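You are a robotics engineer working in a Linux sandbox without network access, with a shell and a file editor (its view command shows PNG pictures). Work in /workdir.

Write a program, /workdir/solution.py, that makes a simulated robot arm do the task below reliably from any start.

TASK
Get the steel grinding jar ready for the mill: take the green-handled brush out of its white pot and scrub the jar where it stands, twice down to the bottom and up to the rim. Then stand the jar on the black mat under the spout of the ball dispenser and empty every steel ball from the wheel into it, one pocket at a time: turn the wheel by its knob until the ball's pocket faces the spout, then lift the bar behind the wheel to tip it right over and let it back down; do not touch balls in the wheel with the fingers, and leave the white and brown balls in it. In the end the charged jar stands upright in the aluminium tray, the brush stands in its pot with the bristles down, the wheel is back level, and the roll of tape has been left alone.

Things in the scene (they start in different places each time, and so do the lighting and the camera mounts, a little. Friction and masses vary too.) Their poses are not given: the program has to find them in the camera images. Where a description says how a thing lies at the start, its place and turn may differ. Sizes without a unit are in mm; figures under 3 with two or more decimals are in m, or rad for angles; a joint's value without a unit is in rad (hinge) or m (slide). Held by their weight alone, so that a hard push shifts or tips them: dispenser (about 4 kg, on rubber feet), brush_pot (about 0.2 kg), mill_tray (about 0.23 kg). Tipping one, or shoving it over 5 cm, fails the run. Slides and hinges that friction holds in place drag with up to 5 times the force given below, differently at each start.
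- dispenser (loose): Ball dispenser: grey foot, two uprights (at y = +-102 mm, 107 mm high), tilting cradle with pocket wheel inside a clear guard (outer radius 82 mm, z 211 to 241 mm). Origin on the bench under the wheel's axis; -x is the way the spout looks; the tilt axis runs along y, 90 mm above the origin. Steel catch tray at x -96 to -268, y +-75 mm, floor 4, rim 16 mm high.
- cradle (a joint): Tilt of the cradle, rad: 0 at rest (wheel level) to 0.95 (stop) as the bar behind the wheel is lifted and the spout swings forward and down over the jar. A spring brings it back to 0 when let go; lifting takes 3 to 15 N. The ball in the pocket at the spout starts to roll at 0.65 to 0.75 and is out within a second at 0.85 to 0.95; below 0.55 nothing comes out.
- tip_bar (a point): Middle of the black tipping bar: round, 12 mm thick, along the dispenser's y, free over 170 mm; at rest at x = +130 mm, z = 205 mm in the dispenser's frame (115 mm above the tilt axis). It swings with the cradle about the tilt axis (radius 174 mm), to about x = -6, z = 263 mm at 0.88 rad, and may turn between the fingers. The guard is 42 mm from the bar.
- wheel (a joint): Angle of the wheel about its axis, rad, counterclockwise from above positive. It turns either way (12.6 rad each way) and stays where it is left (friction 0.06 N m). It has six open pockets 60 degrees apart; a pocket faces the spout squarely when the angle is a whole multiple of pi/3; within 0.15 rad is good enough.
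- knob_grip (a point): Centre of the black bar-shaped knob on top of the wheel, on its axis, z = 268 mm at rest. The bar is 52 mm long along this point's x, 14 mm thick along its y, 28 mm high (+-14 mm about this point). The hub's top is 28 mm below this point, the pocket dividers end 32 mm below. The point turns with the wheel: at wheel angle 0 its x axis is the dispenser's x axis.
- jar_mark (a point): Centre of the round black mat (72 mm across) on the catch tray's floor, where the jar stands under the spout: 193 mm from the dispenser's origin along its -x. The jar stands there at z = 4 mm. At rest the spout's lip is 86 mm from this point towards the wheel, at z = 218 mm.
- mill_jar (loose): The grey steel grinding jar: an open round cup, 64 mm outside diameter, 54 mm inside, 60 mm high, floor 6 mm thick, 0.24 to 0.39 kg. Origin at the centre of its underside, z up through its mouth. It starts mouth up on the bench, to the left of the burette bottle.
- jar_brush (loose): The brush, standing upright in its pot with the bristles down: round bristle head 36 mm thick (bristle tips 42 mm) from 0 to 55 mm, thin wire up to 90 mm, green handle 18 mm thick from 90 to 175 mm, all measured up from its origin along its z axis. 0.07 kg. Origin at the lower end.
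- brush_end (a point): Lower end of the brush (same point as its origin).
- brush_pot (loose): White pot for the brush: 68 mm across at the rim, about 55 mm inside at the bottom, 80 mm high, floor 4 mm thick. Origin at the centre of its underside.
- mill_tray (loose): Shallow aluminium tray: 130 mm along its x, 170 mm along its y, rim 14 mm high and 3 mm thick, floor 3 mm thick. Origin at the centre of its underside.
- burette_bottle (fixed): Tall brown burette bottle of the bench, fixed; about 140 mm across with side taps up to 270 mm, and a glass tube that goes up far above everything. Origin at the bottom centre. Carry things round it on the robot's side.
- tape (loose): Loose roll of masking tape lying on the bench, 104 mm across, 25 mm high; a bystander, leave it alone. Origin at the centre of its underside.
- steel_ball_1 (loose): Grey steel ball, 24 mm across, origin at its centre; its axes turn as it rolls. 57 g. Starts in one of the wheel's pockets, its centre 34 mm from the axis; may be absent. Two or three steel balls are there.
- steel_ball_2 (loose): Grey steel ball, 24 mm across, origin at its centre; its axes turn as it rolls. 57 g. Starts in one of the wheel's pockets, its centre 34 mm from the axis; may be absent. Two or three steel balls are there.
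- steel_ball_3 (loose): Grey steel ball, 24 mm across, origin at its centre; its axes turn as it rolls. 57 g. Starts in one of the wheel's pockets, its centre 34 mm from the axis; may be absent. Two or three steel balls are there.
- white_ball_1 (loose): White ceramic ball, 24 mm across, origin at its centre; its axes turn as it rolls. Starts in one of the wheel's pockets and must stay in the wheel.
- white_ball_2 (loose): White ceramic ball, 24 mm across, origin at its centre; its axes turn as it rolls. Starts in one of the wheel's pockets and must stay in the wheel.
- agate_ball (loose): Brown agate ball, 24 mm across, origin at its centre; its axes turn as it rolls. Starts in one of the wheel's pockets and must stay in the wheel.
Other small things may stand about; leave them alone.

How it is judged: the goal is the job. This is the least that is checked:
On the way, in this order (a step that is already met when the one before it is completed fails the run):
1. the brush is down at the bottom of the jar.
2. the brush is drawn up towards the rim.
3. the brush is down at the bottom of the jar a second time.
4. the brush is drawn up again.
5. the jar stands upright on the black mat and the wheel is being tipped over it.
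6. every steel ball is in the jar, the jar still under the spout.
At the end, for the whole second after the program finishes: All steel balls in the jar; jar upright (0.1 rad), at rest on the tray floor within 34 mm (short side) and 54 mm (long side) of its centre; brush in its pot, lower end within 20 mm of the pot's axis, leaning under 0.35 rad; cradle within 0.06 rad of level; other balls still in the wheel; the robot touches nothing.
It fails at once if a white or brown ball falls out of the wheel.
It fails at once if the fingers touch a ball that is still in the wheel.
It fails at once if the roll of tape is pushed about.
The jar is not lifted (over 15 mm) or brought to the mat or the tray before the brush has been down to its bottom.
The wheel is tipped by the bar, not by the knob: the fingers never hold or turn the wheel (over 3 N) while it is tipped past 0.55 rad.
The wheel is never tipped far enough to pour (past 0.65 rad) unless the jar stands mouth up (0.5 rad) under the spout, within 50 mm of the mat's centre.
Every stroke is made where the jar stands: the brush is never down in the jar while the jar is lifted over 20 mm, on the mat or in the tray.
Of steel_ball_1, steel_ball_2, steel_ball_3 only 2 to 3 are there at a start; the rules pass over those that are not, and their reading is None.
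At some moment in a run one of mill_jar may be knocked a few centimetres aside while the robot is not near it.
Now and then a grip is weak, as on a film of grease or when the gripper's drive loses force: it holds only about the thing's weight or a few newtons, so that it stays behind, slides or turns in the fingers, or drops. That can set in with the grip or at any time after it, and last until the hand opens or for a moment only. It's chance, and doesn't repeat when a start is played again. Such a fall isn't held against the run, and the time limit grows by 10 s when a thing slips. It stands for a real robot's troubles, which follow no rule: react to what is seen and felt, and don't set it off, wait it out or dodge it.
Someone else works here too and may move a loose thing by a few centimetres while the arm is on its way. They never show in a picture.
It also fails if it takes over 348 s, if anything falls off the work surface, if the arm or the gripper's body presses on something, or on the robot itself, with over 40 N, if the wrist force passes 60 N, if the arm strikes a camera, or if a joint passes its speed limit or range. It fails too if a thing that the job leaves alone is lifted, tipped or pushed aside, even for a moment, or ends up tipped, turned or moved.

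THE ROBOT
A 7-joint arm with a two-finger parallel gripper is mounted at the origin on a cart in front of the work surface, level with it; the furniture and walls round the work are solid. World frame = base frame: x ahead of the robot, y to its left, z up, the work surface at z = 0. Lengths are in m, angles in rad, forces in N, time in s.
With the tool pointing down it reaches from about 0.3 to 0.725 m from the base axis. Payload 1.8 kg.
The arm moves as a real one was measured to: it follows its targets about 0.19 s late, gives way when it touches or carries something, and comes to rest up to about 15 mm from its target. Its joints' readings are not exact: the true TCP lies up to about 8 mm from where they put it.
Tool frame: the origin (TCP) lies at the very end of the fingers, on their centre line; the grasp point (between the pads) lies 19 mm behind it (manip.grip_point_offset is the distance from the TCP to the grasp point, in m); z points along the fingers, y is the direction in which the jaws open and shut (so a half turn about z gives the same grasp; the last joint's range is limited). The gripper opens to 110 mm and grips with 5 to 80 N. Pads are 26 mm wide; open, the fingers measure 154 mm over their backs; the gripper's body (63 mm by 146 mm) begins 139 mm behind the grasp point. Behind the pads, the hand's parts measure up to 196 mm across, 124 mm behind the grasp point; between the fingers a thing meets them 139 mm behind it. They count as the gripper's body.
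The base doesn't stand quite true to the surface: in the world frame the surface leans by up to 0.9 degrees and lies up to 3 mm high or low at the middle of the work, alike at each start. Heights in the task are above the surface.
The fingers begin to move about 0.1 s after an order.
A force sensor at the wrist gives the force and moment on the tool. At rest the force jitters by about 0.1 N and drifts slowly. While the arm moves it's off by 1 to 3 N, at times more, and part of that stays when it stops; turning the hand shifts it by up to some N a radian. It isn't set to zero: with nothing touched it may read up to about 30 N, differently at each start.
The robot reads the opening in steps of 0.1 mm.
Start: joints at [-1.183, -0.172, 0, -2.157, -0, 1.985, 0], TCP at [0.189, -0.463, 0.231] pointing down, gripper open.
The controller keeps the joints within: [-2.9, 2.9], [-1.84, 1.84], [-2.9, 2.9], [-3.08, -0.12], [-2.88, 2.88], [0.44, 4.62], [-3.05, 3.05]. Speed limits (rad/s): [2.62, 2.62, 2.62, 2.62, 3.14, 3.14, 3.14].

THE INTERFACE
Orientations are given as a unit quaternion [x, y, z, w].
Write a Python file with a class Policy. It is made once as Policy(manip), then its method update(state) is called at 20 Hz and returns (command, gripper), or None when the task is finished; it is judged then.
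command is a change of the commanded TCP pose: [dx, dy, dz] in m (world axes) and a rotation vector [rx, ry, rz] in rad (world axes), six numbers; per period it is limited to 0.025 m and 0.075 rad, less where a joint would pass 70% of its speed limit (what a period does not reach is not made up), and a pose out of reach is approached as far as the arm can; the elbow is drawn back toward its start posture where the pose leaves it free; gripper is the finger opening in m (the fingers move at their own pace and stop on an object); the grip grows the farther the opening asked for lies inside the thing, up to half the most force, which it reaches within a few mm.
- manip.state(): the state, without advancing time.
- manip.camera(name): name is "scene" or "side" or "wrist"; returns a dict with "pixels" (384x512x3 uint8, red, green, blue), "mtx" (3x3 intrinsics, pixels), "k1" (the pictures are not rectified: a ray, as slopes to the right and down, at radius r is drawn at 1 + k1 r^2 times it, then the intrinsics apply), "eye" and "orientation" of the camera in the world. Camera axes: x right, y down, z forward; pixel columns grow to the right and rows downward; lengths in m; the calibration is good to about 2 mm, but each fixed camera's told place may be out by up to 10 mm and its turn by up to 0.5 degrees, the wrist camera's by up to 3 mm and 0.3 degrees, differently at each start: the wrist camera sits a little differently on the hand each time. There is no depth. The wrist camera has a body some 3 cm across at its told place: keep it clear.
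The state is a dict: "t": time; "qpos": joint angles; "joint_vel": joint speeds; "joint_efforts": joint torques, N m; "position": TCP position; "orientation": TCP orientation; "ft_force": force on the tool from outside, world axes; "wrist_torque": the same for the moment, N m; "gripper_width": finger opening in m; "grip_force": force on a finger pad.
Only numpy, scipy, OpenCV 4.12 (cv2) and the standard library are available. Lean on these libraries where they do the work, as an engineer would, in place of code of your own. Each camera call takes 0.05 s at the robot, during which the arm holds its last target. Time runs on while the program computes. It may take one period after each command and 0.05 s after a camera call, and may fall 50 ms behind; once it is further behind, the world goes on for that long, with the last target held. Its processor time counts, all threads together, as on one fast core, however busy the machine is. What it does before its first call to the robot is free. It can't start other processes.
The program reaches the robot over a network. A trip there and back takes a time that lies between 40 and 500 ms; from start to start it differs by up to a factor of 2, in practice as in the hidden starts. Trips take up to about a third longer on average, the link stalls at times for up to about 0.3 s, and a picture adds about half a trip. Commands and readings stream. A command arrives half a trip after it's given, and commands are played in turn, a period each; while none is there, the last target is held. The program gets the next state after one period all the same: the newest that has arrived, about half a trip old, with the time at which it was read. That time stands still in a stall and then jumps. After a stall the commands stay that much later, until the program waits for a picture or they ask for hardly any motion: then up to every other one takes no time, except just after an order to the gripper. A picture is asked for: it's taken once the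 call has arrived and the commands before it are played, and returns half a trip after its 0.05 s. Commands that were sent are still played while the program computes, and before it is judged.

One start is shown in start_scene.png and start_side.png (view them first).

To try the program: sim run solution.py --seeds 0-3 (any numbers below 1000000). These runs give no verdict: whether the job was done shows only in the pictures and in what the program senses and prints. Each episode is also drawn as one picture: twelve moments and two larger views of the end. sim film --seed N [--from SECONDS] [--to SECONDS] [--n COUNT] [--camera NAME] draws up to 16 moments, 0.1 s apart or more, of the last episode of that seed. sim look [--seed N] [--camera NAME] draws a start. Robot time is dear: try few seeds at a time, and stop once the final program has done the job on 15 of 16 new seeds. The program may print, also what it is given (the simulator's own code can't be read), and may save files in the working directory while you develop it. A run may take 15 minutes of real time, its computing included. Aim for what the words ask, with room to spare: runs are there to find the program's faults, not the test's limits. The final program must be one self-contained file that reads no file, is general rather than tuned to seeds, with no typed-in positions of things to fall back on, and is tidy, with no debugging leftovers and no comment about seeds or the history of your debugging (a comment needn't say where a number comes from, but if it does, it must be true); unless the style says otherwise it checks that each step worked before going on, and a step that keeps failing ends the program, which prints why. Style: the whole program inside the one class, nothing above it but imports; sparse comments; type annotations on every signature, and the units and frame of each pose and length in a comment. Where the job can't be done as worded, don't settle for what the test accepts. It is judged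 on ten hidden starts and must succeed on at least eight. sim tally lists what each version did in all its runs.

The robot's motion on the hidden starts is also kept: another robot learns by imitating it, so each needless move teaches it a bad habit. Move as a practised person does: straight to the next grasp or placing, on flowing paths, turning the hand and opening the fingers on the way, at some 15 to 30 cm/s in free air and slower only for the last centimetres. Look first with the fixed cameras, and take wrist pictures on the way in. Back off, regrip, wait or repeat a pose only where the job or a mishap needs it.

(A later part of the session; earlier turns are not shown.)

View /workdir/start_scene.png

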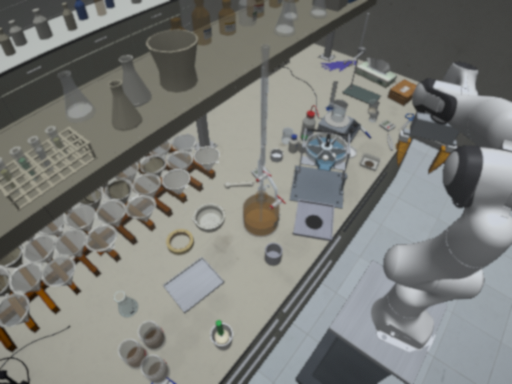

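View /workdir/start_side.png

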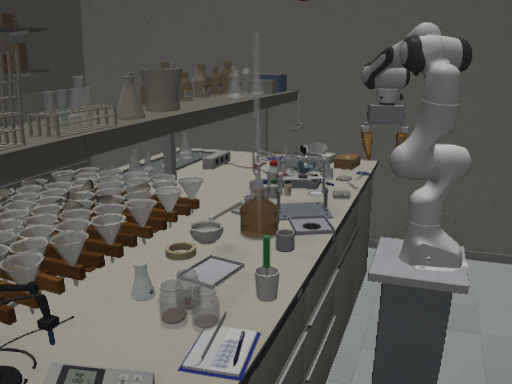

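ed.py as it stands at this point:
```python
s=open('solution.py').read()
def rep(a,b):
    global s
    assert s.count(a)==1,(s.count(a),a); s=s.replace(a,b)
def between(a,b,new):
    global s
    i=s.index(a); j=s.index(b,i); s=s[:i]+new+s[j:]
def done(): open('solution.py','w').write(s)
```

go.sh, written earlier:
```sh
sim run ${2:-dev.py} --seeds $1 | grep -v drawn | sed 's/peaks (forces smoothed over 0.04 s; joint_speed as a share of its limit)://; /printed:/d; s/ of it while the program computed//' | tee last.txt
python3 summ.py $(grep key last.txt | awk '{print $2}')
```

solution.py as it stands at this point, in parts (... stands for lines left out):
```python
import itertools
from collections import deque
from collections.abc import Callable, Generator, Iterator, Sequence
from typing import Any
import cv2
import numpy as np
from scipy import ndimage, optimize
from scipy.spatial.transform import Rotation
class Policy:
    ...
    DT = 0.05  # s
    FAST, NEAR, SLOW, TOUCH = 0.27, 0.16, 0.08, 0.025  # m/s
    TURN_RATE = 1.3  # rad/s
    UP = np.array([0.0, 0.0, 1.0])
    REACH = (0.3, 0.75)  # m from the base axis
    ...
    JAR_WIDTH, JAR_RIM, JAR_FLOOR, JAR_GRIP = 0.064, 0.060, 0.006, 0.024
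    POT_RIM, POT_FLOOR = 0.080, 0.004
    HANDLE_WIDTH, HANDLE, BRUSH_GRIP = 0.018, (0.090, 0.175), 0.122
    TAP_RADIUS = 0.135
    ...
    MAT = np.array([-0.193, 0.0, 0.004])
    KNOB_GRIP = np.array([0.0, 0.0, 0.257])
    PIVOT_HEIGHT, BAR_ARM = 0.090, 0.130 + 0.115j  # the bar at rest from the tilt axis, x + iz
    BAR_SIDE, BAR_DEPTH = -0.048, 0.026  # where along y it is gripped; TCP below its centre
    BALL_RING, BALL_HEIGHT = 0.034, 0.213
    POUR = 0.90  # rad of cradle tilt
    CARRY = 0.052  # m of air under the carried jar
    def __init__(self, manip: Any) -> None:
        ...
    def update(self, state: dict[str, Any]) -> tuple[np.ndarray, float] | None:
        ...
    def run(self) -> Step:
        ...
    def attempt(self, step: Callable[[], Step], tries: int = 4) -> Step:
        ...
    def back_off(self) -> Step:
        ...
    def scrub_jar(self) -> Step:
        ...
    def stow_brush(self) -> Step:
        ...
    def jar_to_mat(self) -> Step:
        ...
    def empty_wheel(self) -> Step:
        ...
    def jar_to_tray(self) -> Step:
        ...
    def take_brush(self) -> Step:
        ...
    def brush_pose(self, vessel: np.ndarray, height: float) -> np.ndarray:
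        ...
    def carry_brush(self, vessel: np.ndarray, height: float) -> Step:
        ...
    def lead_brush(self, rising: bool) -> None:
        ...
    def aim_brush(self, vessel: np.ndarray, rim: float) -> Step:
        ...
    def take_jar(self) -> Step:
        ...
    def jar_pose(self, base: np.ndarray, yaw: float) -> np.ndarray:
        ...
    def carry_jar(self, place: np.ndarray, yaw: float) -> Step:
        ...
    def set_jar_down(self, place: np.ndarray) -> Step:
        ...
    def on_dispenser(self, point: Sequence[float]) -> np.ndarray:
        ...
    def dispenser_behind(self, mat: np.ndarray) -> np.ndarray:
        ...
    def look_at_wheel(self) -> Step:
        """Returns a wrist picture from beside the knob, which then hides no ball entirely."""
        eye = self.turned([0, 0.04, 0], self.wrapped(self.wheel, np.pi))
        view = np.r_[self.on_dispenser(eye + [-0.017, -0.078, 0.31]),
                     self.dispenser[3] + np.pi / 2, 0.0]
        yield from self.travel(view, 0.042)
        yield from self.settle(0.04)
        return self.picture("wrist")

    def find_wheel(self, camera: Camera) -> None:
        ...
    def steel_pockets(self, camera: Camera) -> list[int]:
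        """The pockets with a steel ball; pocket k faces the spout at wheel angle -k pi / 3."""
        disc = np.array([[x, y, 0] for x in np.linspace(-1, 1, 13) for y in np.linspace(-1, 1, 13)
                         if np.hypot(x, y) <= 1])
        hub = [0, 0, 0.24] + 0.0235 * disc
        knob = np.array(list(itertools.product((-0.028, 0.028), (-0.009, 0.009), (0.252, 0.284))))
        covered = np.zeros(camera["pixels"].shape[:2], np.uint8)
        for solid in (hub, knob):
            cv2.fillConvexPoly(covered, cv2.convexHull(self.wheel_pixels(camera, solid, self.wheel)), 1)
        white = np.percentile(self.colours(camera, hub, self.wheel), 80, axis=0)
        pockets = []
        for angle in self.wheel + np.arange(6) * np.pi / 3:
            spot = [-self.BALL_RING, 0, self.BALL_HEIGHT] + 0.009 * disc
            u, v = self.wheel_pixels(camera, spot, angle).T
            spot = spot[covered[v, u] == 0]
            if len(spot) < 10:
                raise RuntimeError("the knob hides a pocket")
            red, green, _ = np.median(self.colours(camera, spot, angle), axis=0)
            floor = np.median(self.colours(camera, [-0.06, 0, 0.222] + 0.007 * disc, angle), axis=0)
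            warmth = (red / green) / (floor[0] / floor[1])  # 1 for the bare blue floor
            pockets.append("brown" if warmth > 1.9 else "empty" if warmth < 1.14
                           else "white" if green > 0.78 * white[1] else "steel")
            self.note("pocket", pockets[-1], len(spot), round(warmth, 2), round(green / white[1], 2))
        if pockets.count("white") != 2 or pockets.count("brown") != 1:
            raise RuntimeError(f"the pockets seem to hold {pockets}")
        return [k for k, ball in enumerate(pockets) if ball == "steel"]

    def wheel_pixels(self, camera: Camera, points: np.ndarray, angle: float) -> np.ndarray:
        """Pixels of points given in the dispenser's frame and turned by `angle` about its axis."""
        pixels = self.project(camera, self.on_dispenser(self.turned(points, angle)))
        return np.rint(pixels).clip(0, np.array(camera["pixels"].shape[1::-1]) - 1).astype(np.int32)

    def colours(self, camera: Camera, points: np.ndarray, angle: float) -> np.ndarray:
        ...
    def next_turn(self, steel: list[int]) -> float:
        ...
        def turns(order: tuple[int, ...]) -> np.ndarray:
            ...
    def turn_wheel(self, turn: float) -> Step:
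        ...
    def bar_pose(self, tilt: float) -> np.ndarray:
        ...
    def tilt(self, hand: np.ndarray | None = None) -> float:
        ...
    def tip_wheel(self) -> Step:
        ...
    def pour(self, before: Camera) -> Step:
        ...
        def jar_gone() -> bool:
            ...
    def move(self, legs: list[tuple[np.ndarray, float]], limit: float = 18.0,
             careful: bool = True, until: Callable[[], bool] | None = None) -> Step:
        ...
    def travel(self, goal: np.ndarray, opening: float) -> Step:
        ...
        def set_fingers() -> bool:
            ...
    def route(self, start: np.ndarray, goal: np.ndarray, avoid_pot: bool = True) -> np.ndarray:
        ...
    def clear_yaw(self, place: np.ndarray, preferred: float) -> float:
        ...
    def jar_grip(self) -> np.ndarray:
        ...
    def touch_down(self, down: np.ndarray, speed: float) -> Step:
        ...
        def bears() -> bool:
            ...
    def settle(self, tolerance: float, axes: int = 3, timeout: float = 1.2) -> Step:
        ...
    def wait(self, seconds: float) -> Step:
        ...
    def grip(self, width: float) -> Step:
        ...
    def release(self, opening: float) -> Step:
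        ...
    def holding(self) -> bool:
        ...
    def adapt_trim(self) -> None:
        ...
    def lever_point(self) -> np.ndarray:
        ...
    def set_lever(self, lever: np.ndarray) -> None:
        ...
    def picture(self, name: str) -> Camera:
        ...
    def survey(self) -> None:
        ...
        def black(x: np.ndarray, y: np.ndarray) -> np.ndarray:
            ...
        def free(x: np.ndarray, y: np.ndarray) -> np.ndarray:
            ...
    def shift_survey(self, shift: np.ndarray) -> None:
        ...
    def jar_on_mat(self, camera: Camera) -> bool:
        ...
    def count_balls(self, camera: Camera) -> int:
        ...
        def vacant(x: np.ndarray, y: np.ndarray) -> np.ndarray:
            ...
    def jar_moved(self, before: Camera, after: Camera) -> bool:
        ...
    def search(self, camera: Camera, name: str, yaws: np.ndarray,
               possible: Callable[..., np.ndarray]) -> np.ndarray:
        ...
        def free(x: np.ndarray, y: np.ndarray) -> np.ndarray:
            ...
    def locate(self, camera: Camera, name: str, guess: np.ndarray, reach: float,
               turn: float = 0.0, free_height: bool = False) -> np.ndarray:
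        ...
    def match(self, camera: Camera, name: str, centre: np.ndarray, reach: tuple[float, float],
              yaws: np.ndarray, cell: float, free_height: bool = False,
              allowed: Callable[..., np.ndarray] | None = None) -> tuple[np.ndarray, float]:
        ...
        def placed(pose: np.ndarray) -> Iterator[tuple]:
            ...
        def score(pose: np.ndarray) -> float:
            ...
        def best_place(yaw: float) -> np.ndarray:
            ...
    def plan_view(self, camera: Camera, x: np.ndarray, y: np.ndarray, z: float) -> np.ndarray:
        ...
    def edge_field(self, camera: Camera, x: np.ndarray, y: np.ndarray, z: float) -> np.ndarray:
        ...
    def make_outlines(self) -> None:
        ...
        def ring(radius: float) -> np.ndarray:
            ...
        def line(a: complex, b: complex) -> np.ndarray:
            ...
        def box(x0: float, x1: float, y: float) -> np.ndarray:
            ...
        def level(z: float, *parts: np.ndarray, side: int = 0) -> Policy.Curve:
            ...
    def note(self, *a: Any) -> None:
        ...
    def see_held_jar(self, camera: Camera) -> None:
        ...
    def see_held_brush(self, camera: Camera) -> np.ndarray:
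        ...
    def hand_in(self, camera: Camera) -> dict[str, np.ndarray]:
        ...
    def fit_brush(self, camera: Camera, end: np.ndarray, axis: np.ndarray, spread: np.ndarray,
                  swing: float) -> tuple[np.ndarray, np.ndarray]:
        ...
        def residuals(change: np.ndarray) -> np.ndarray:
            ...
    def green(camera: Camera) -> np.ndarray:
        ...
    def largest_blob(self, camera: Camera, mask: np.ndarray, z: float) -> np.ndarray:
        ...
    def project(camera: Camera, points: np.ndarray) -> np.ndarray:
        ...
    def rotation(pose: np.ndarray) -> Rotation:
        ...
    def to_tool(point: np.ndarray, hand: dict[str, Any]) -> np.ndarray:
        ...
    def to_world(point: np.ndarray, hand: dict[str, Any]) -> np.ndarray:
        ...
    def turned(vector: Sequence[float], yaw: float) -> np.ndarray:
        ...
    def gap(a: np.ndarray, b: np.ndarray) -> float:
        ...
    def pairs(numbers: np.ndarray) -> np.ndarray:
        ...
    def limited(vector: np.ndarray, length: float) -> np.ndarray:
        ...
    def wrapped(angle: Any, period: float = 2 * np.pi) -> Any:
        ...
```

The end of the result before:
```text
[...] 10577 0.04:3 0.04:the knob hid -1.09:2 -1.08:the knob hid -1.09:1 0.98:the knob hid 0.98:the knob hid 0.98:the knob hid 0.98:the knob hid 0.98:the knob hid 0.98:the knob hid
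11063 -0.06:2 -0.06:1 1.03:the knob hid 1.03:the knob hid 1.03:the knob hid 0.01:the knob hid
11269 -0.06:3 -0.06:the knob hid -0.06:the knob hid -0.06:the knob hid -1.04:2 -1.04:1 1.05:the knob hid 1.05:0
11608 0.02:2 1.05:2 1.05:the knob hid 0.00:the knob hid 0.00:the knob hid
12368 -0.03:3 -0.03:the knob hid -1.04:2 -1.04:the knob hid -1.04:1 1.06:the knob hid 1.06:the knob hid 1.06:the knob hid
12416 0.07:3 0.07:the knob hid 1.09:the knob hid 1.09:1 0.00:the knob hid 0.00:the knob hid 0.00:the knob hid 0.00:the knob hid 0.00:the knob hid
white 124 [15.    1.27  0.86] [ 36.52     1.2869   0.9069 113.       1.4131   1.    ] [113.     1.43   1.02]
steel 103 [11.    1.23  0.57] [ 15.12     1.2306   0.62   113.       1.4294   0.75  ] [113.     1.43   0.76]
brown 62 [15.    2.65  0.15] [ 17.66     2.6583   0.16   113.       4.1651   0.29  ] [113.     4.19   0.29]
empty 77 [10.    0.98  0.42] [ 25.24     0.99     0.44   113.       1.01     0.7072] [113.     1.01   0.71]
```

```bash
cd /workdir; python3 - <<'E'
from ed import *
between('''        white = np.percentile(self.colours''','''    def wheel_pixels''','''        warmth, light = np.zeros(6), np.zeros(6)
        for k in range(6):
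            angle = self.wheel + k * np.pi / 3
            spot = [-self.BALL_RING, 0, self.BALL_HEIGHT] + 0.009 * disc
            u, v = self.wheel_pixels(camera, spot, angle).T
            spot = spot[covered[v, u] == 0]
            if len(spot) < 10:
                raise RuntimeError("the knob hides a pocket")
            red, light[k], _ = np.median(self.colours(camera, spot, angle), axis=0)
            floor = np.median(self.colours(camera, [-0.06, 0, 0.222] + 0.007 * disc, angle), axis=0)
            warmth[k] = (red / light[k]) / (floor[0] / floor[1])  # 1 for the bare blue floor
            self.note("pocket", len(spot), warmth[k].round(2), light[k])
        # Of the colourless balls the two lightest are the white ones.
        grey = [k for k in np.argsort(-light) if 1.12 < warmth[k] < 1.9]
        white, steel = light[grey[:2]], grey[2:]
        if (np.count_nonzero(warmth >= 1.9) != 1 or len(white) < 2 or white[1] < 0.83 * white[0]
                or np.any(light[steel] > 0.88 * white[1])):
            raise RuntimeError("the balls cannot be told apart")
        return steel

''')
rep("[0, 0.04, 0], self.wrapped","[0, 0.048, 0], self.wrapped")
rep("yield from self.settle(0.04)","yield from self.settle(0.035)")
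done()
s=open('summ.py').read()
s=s.replace("    over=[]\n","    pk=np.array([t.split()[2:] for t in T if ' pocket ' in t],float); pk=pk[:len(pk)//6*6].reshape(-1,6,3); rat=[]\n    for q in pk:\n        l=np.sort(q[(q[:,1]>1.12)&(q[:,1]<1.9),2])[::-1]; rat.append([l[1]/l[0],l[2]/l[1] if len(l)>2 else 0] if len(l)>1 else [0,0])\n    if rat: print('   samples',pk[...,0].min(),'w/w %.2f s/w %.2f'%(np.min(rat,0)[0],np.max(rat,0)[1]),end=' ')\n")
open('summ.py','w').write(s)
E
bash go.sh 8-13
```

View /workdir/a.png

```text
seed 8: ran (106.02 s, 1.48 s)
   {'wrist_N': 10.55, 'joint_speed': 0.43}; upsets: ['mill_jar knocked at 30.9 s']
    key 09277
    32.5 s, empty_wheel: the balls cannot be told apart
    39.8 s, the jar is off the mat
    74.9 s, empty_wheel: the balls cannot be told apart
    76.8 s, empty_wheel: the balls cannot be told apart
    Finished: the jar is in the tray with 3 of 3 balls seen.
seed 9: ran (54.72 s, 0.88 s)
   {'wrist_N': 8.73, 'joint_speed': 0.4}; upsets: ['mill_jar was moved 22 mm at 10.1 s', 'mill_jar knocked at 49.1 s']
    key 10050
    10.1 s, scrub_jar: it came down on something too high
    37.0 s, empty_wheel: the balls cannot be told apart
    47.0 s, empty_wheel: the balls cannot be told apart
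    48.6 s, empty_wheel: the balls cannot be told apart
    50.4 s, empty_wheel: the balls cannot be told apart
    52.2 s, empty_wheel: the balls cannot be told apart
    Giving up: 5 tries failed, the last in empty_wheel: the balls cannot be told apart
seed 10: ran (104.93 s, 1.37 s)
   {'wrist_N': 7.04, 'joint_speed': 0.42}; upsets: ['mill_jar knocked at 59.0 s']
    key 09257
    68.8 s, the jar is off the mat
    Finished: the jar is in the tray with 2 of 2 balls seen.
seed 11: ran (91.23 s, 1.23 s)
   {'wrist_N': 8.4, 'joint_speed': 0.43}; upsets: ['mill_jar knocked at 32.3 s']
    key 09224
    33.0 s, empty_wheel: the balls cannot be told apart
    40.2 s, the jar is off the mat
    Finished: the jar is in the tray with 2 of 2 balls seen.
seed 12: ran (84.78 s, 1.13 s)
   {'wrist_N': 7.7, 'joint_speed': 0.42}; upsets: ['mill_jar knocked at 13.5 s']
    key 12060
    Finished: the jar is in the tray with 3 of 3 balls seen.
seed 13: ran (114.09 s, 1.43 s)
   {'wrist_N': 11.12, 'joint_speed': 0.42}; upsets: ['mill_jar was moved 32 mm at 3.3 s', 'mill_jar knocked at 60.7 s']
    key 10936
    10.4 s, scrub_jar: it came down on something too high
    64.1 s, the jar is off the mat
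    Finished: the jar is in the tray with 3 of 3 balls seen.
6 run
   samples 27.0 w/w 0.78 s/w 0.98 09277 weak [] | min {'pot': 0.36, 'catch tray': 0.3, 'cradle': 0.49, 'wheel': 0.76, 'tray': 0.35} | onmat [[-18, 39], [3, 4], [0, 3], [-2, 3]] | changed ['0', '0', '0']
   samples 45.0 w/w 0.72 s/w 1.00 10050 weak ['take_jar@29 w60-61 f30(1)'] | min {'pot': 0.41, 'catch tray': 0.35, 'cradle': 0.47, 'wheel': 0.76} | onmat [[2, 3]] | changed ['0']
   samples 39.0 w/w 0.94 s/w 0.69 09257 weak ['take_brush@6 w14-17 f6(13)', 'tip_wheel@53 w2-6 f40(0)'] | min {'pot': 0.38, 'catch tray': 0.39, 'cradle': 0.49, 'wheel': 0.82, 'tray': 0.36} | onmat [[1, 4], [-1, 5], [14, 4], [2, 4]] | changed ['0', '0', '0']
   samples 17.0 w/w 0.93 s/w 0.80 09224 weak ['take_jar@82 w60-61 f29(1)'] | min {'pot': 0.38, 'catch tray': 0.2, 'cradle': 0.49, 'wheel': 0.75, 'tray': 0.4} | onmat [[-33, 4], [-3, 7], [0, 6]] | changed ['0', '0']
   samples 36.0 w/w 0.99 s/w 0.73 12060 weak [] | min {'pot': 0.4, 'catch tray': 0.35, 'cradle': 0.5, 'wheel': 0.77, 'tray': 0.4} | onmat [[0, 4], [-1, 4], [-3, 4]] | changed ['0', '0', '0']
   samples 30.0 w/w 0.93 s/w 0.83 10936 weak [] | min {'pot': 0.37, 'catch tray': 0.36, 'cradle': 0.48, 'wheel': 0.83, 'tray': 0.4} | onmat [[0, 5], [-2, 5], [3, 3], [1, 3]] | changed ['0', '391', '0', '0']
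```

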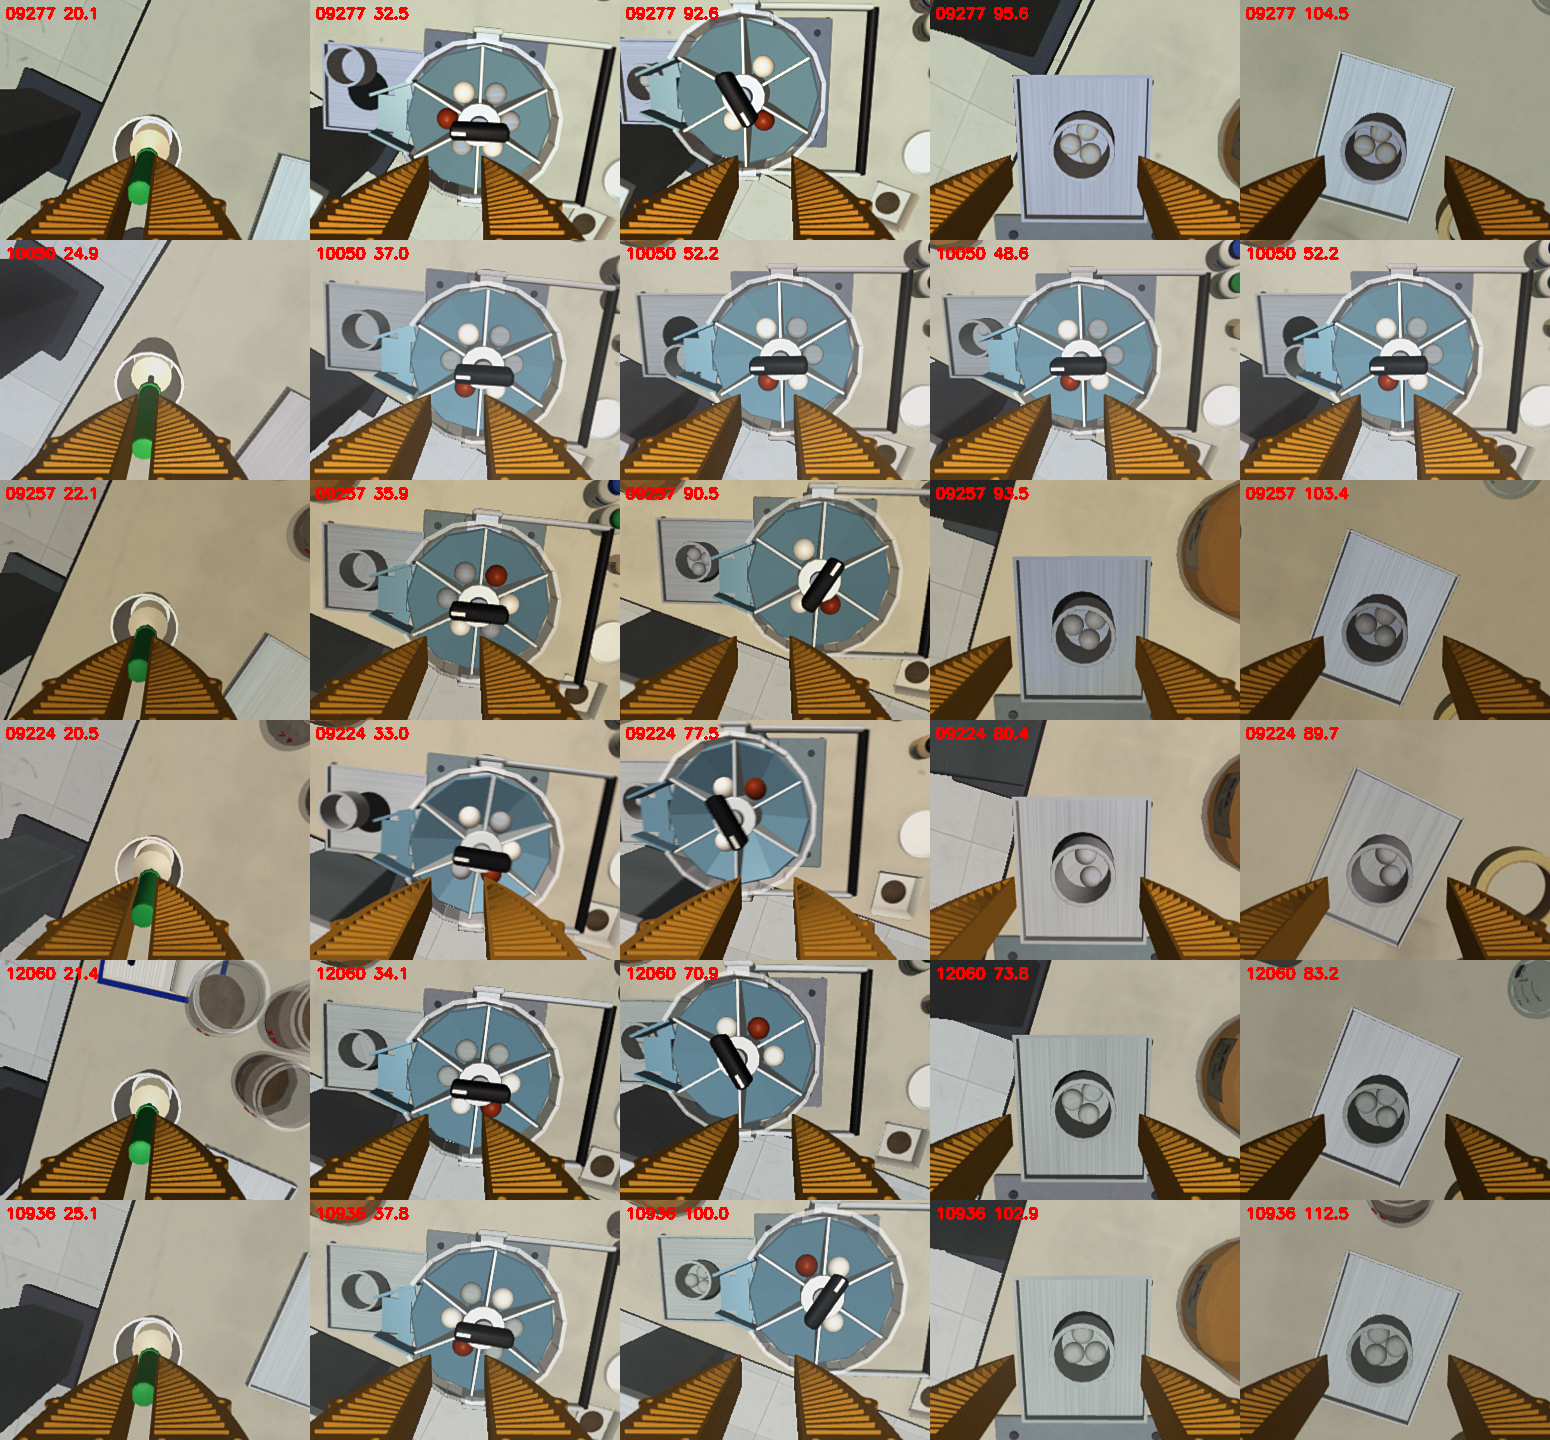

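```bash
cd /workdir; python3 show.py 10936 txt | awk '$1<18 && $1>3'; python3 show.py 10936 log 9 10.6 3; python3 show.py 09257 log 53.5 59.5 5; python3 show.py 10936 pics 3 4
```

View /workdir/a.png

```text
4.2 #2 wrist pot [0.4021 0.3197 0.     0.    ] score 0.58 moved [11.1  4.2  0. ]
4.2 #2 wrist pot [0.4022 0.3187 0.     0.    ] score 0.58 moved [ 0.1 -1.   0. ]
4.2 brush [ 0.01  0.13 -0.03 -0.1   0.05] 0.32
4.2 #2 brush [0.4049 0.318  0.004 ] [-0.0205  0.0099  0.9997]
8.1 brush [-0.07  1.62  0.21  0.29  0.02] 0.19
8.1 #3 brush [0.4224 0.1494 0.1077] [ 0.0229 -0.0149  0.9996]
8.1 #3 wrist jar [0.423  0.1195 0.     0.    ] score 0.31 moved [  1.3 -23.9   0. ]
8.1 #3 wrist jar [0.4233 0.1189 0.     0.    ] score 0.28 moved [ 0.3 -0.6  0. ]
11.6 brush [-0.04  0.01  0.01  0.01  0.01] 0.17
11.6 #4 brush [0.4268 0.1179 0.0952] [-0.0115 -0.0035  0.9999]
11.6 #4 wrist jar [0.409  0.1088 0.     0.    ] score 0.38 moved [-14.3 -10.1   0. ]
11.6 #4 wrist jar [0.4092 0.1083 0.     0.    ] score 0.43 moved [ 0.2 -0.5  0. ]
16.4 brush [-0.05  0.05  0.01  0.09  0.04] 0.16
16.4 #5 brush [0.4092 0.1076 0.0031] [0.0112 0.0164 0.9998]
16.4 #5 wrist jar [0.4079 0.1102 0.     0.    ] score 0.40 moved [-1.4  1.8  0. ]
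16.4 #5 wrist jar [0.4077 0.11   0.     0.    ] score 0.47 moved [-0.2 -0.2  0. ]
17.8 brush [ 0.02 -0.02 -0.01 -0.05  0.05] 0.15
17.8 #6 brush [0.411  0.1103 0.054 ] [-0.0166  0.0058  0.9998]
9.03 aim_brush/move [ 0.421  0.118  0.212  1.929 -0.016] err [ 1.3 19.2 11.6] trim [ 1. -1.  0.] F [ 2.2  0.7 -0.6] w 15.2 g 40.0
9.18 aim_brush/move [ 0.421  0.118  0.206  1.929 -0.016] err [ 2.3  9.8 12.5] trim [ 1. -2.  0.] F [ 1.7 -0.3 -0.6] w 15.2 g 40.0
9.31 aim_brush/move [ 0.421  0.118  0.201  1.929 -0.016] err [ 2.3  4.8 12.5] trim [ 1. -3.  0.] F [ 1.7 -0.6 -0.7] w 15.2 g 40.0
9.47 aim_brush/move [ 0.421  0.118  0.199  1.929 -0.016] err [1.7 3.1 8.9] trim [ 1. -4.  0.] F [ 2.1 -0.1 -0.6] w 15.2 g 40.0
9.62 touch_down/move [ 0.421  0.118  0.197  1.929 -0.016] err [1.  2.1 5.4] trim [ 2. -4.  0.] F [ 2.   0.  -0.4] w 15.2 g 40.0
9.78 touch_down/move [ 0.421  0.118  0.192  1.929 -0.016] err [0.6 0.6 7.1] trim [ 3. -4.  0.] F [ 2.1 -0.2 -0.5] w 15.2 g 40.0
9.93 touch_down/move [ 0.421  0.118  0.185  1.929 -0.016] err [ 0.9 -0.6 13.6] trim [ 3. -4.  0.] F [ 2.1 -0.3 -0.2] w 15.2 g 40.0
10.07 touch_down/move [ 0.421  0.118  0.176  1.929 -0.016] err [ 1.5 -1.2 19.8] trim [ 3. -4.  0.] F [ 1.8  0.2 -0.3] w 15.2 g 40.0
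10.22 touch_down/move [ 0.421  0.118  0.168  1.929 -0.016] err [ 1.6 -1.5 22.3] trim [ 3. -4.  0.] F [ 2.3  0.5 -0.5] w 15.2 g 40.0
10.37 move [ 0.424  0.117  0.187  1.929 -0.016] err [-0.  -0.  -0.6] trim [ 0. -1.  0.] F [ 1.9 -0.4  4.8] w 15.2 g 40.0
10.52 move [ 0.424  0.117  0.192  1.929 -0.016] err [ 1.6  0.6 -6. ] trim [-1. -2.  0.] F [ 0.3 -0.8 11.3] w 15.2 g 40.0
53.52 tip_wheel/grip [ 0.501 -0.488  0.175  0.35   0.   ] err [-0.   0.1  1.6] trim [1. 1. 0.] F [ 0.3 -0.4  0. ] w 42.0 g 0.0
53.75 tip_wheel/grip [ 0.501 -0.488  0.175  0.35   0.   ] err [0.2 1.3 1.1] trim [1. 1. 0.] F [-2.2  0.3  2.5] w 5.8 g 40.1
54.02 tip_wheel/pour/move [ 0.498 -0.481  0.182  0.35   0.   ] err [ 2.9 -6.5 -6.8] trim [1. 1. 0.] F [-1.8  1.   1.9] w 5.7 g 40.0
54.27 tip_wheel/pour/move [ 0.488 -0.454  0.205  0.35   0.   ] err [ 12.7 -32.9 -28.8] trim [1. 1. 0.] F [ 0.3 -2.2 -2.7] w 5.7 g 40.0
54.51 tip_wheel/pour/move [ 0.476 -0.42   0.222  0.35   0.   ] err [ 23.  -59.8 -38.8] trim [1. 1. 0.] F [-0.1 -5.1 -4.9] w 5.7 g 40.0
55.00 tip_wheel/pour/move [ 0.462 -0.384  0.231  0.35   0.   ] err [ 19.7 -47.9 -13. ] trim [1. 1. 0.] F [ 0.6 -4.1 -3. ] w 5.3 g 40.0
55.25 tip_wheel/pour/move [ 0.451 -0.353  0.232  0.35   0.   ] err [ 26.6 -64.9  -8.2] trim [1. 1. 0.] F [ 0.6 -7.6 -2.7] w 5.3 g 40.0
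55.50 tip_wheel/pour [ 0.449 -0.346  0.232  0.35   0.   ] err [ 18.4 -40.7   0.1] trim [1. 1. 0.] F [ 0.  -6.9 -2.9] w 5.1 g 40.0
55.75 tip_wheel/pour [ 0.449 -0.346  0.232  0.35   0.   ] err [  9.8 -16.4   0.5] trim [1. 1. 0.] F [ 1.2 -4.7 -1. ] w 4.7 g 39.9
56.00 tip_wheel/pour [ 0.449 -0.346  0.232  0.35   0.   ] err [  7.8 -10.7  -0.2] trim [1. 1. 0.] F [ 1.2 -3.1 -0.5] w 5.6 g 40.1
56.25 tip_wheel/move [ 0.454 -0.362  0.232  0.35   0.   ] err [ 1.6  6.1 -0.8] trim [1. 1. 0.] F [ 1.3 -3.3 -0.3] w 5.6 g 40.1
56.50 tip_wheel/move [ 0.468 -0.398  0.229  0.35   0.   ] err [-11.6  41.7   2.8] trim [1. 1. 0.] F [ 2.7 -1.9 -2. ] w 5.6 g 40.1
56.75 tip_wheel/move [ 0.481 -0.434  0.216  0.35   0.   ] err [-17.8  58.3  15.1] trim [1. 1. 0.] F [ 0.6  0.3 -0.7] w 5.6 g 40.1
57.00 tip_wheel/move [ 0.491 -0.463  0.199  0.35   0.   ] err [-15.9  50.8  26.4] trim [1. 1. 0.] F [1.6 0.4 0.8] w 5.3 g 40.0
57.24 tip_wheel/move [ 0.497 -0.48   0.184  0.35   0.   ] err [-10.6  34.3  26.1] trim [1. 1. 0.] F [ 1.  -0.3 -1.3] w 4.9 g 39.8
57.49 tip_wheel/move [ 0.5   -0.488  0.175  0.35   0.   ] err [-5.2 18.1 16. ] trim [1. 1. 0.] F [ 2.1 -1.7  0.8] w 4.4 g 40.0
57.75 tip_wheel/wait [ 0.501 -0.488  0.175  0.35   0.   ] err [-0.8  5.1  1.7] trim [1. 1. 0.] F [ 1.5 -2.6 -1.6] w 2.2 g 41.1
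58.00 tip_wheel/release [ 0.501 -0.488  0.175  0.35   0.   ] err [ 0.2  1.9 -1.7] trim [1. 1. 0.] F [-0.1 -0.   1. ] w 2.3 g 43.5
58.25 look_at_wheel/travel/move [ 0.501 -0.488  0.186  0.35   0.   ] err [  1.3   0.8 -11.7] trim [1. 0. 0.] F [ 0.5 -1.1  0.1] w 41.2 g 0.0
58.50 look_at_wheel/travel/move [ 0.501 -0.488  0.242  0.35   0.   ] err [  2.2  -0.1 -65.9] trim [0. 0. 0.] F [ 0.5 -1.4 -0.8] w 42.0 g 0.0
58.75 look_at_wheel/travel/move [ 0.495 -0.475  0.295  0.35   0.   ] err [  7.6 -13.4 -93.9] trim [-1.  1.  0.] F [ 0.4 -0.7 -1.7] w 42.0 g 0.0
59.00 look_at_wheel/travel/move [ 0.474 -0.421  0.305  0.35   0.   ] err [ 27.2 -65.7 -38.2] trim [-1.  0.  0.] F [-0.  -1.2  0.6] w 42.0 g 0.0
59.25 look_at_wheel/travel/move [ 0.449 -0.359  0.305  0.35   0.   ] err [  46.4 -108.6    1.6] trim [-0.  0.  0.] F [ 0.4 -3.   1. ] w 42.0 g 0.0
59.50 look_at_wheel/travel/move [ 0.433 -0.318  0.306  0.35   0.   ] err [ 45.  -88.9   4.8] trim [-0.  0.  0.] F [ 1.3 -0.5 -0.3] w 42.0 g 0.0
```

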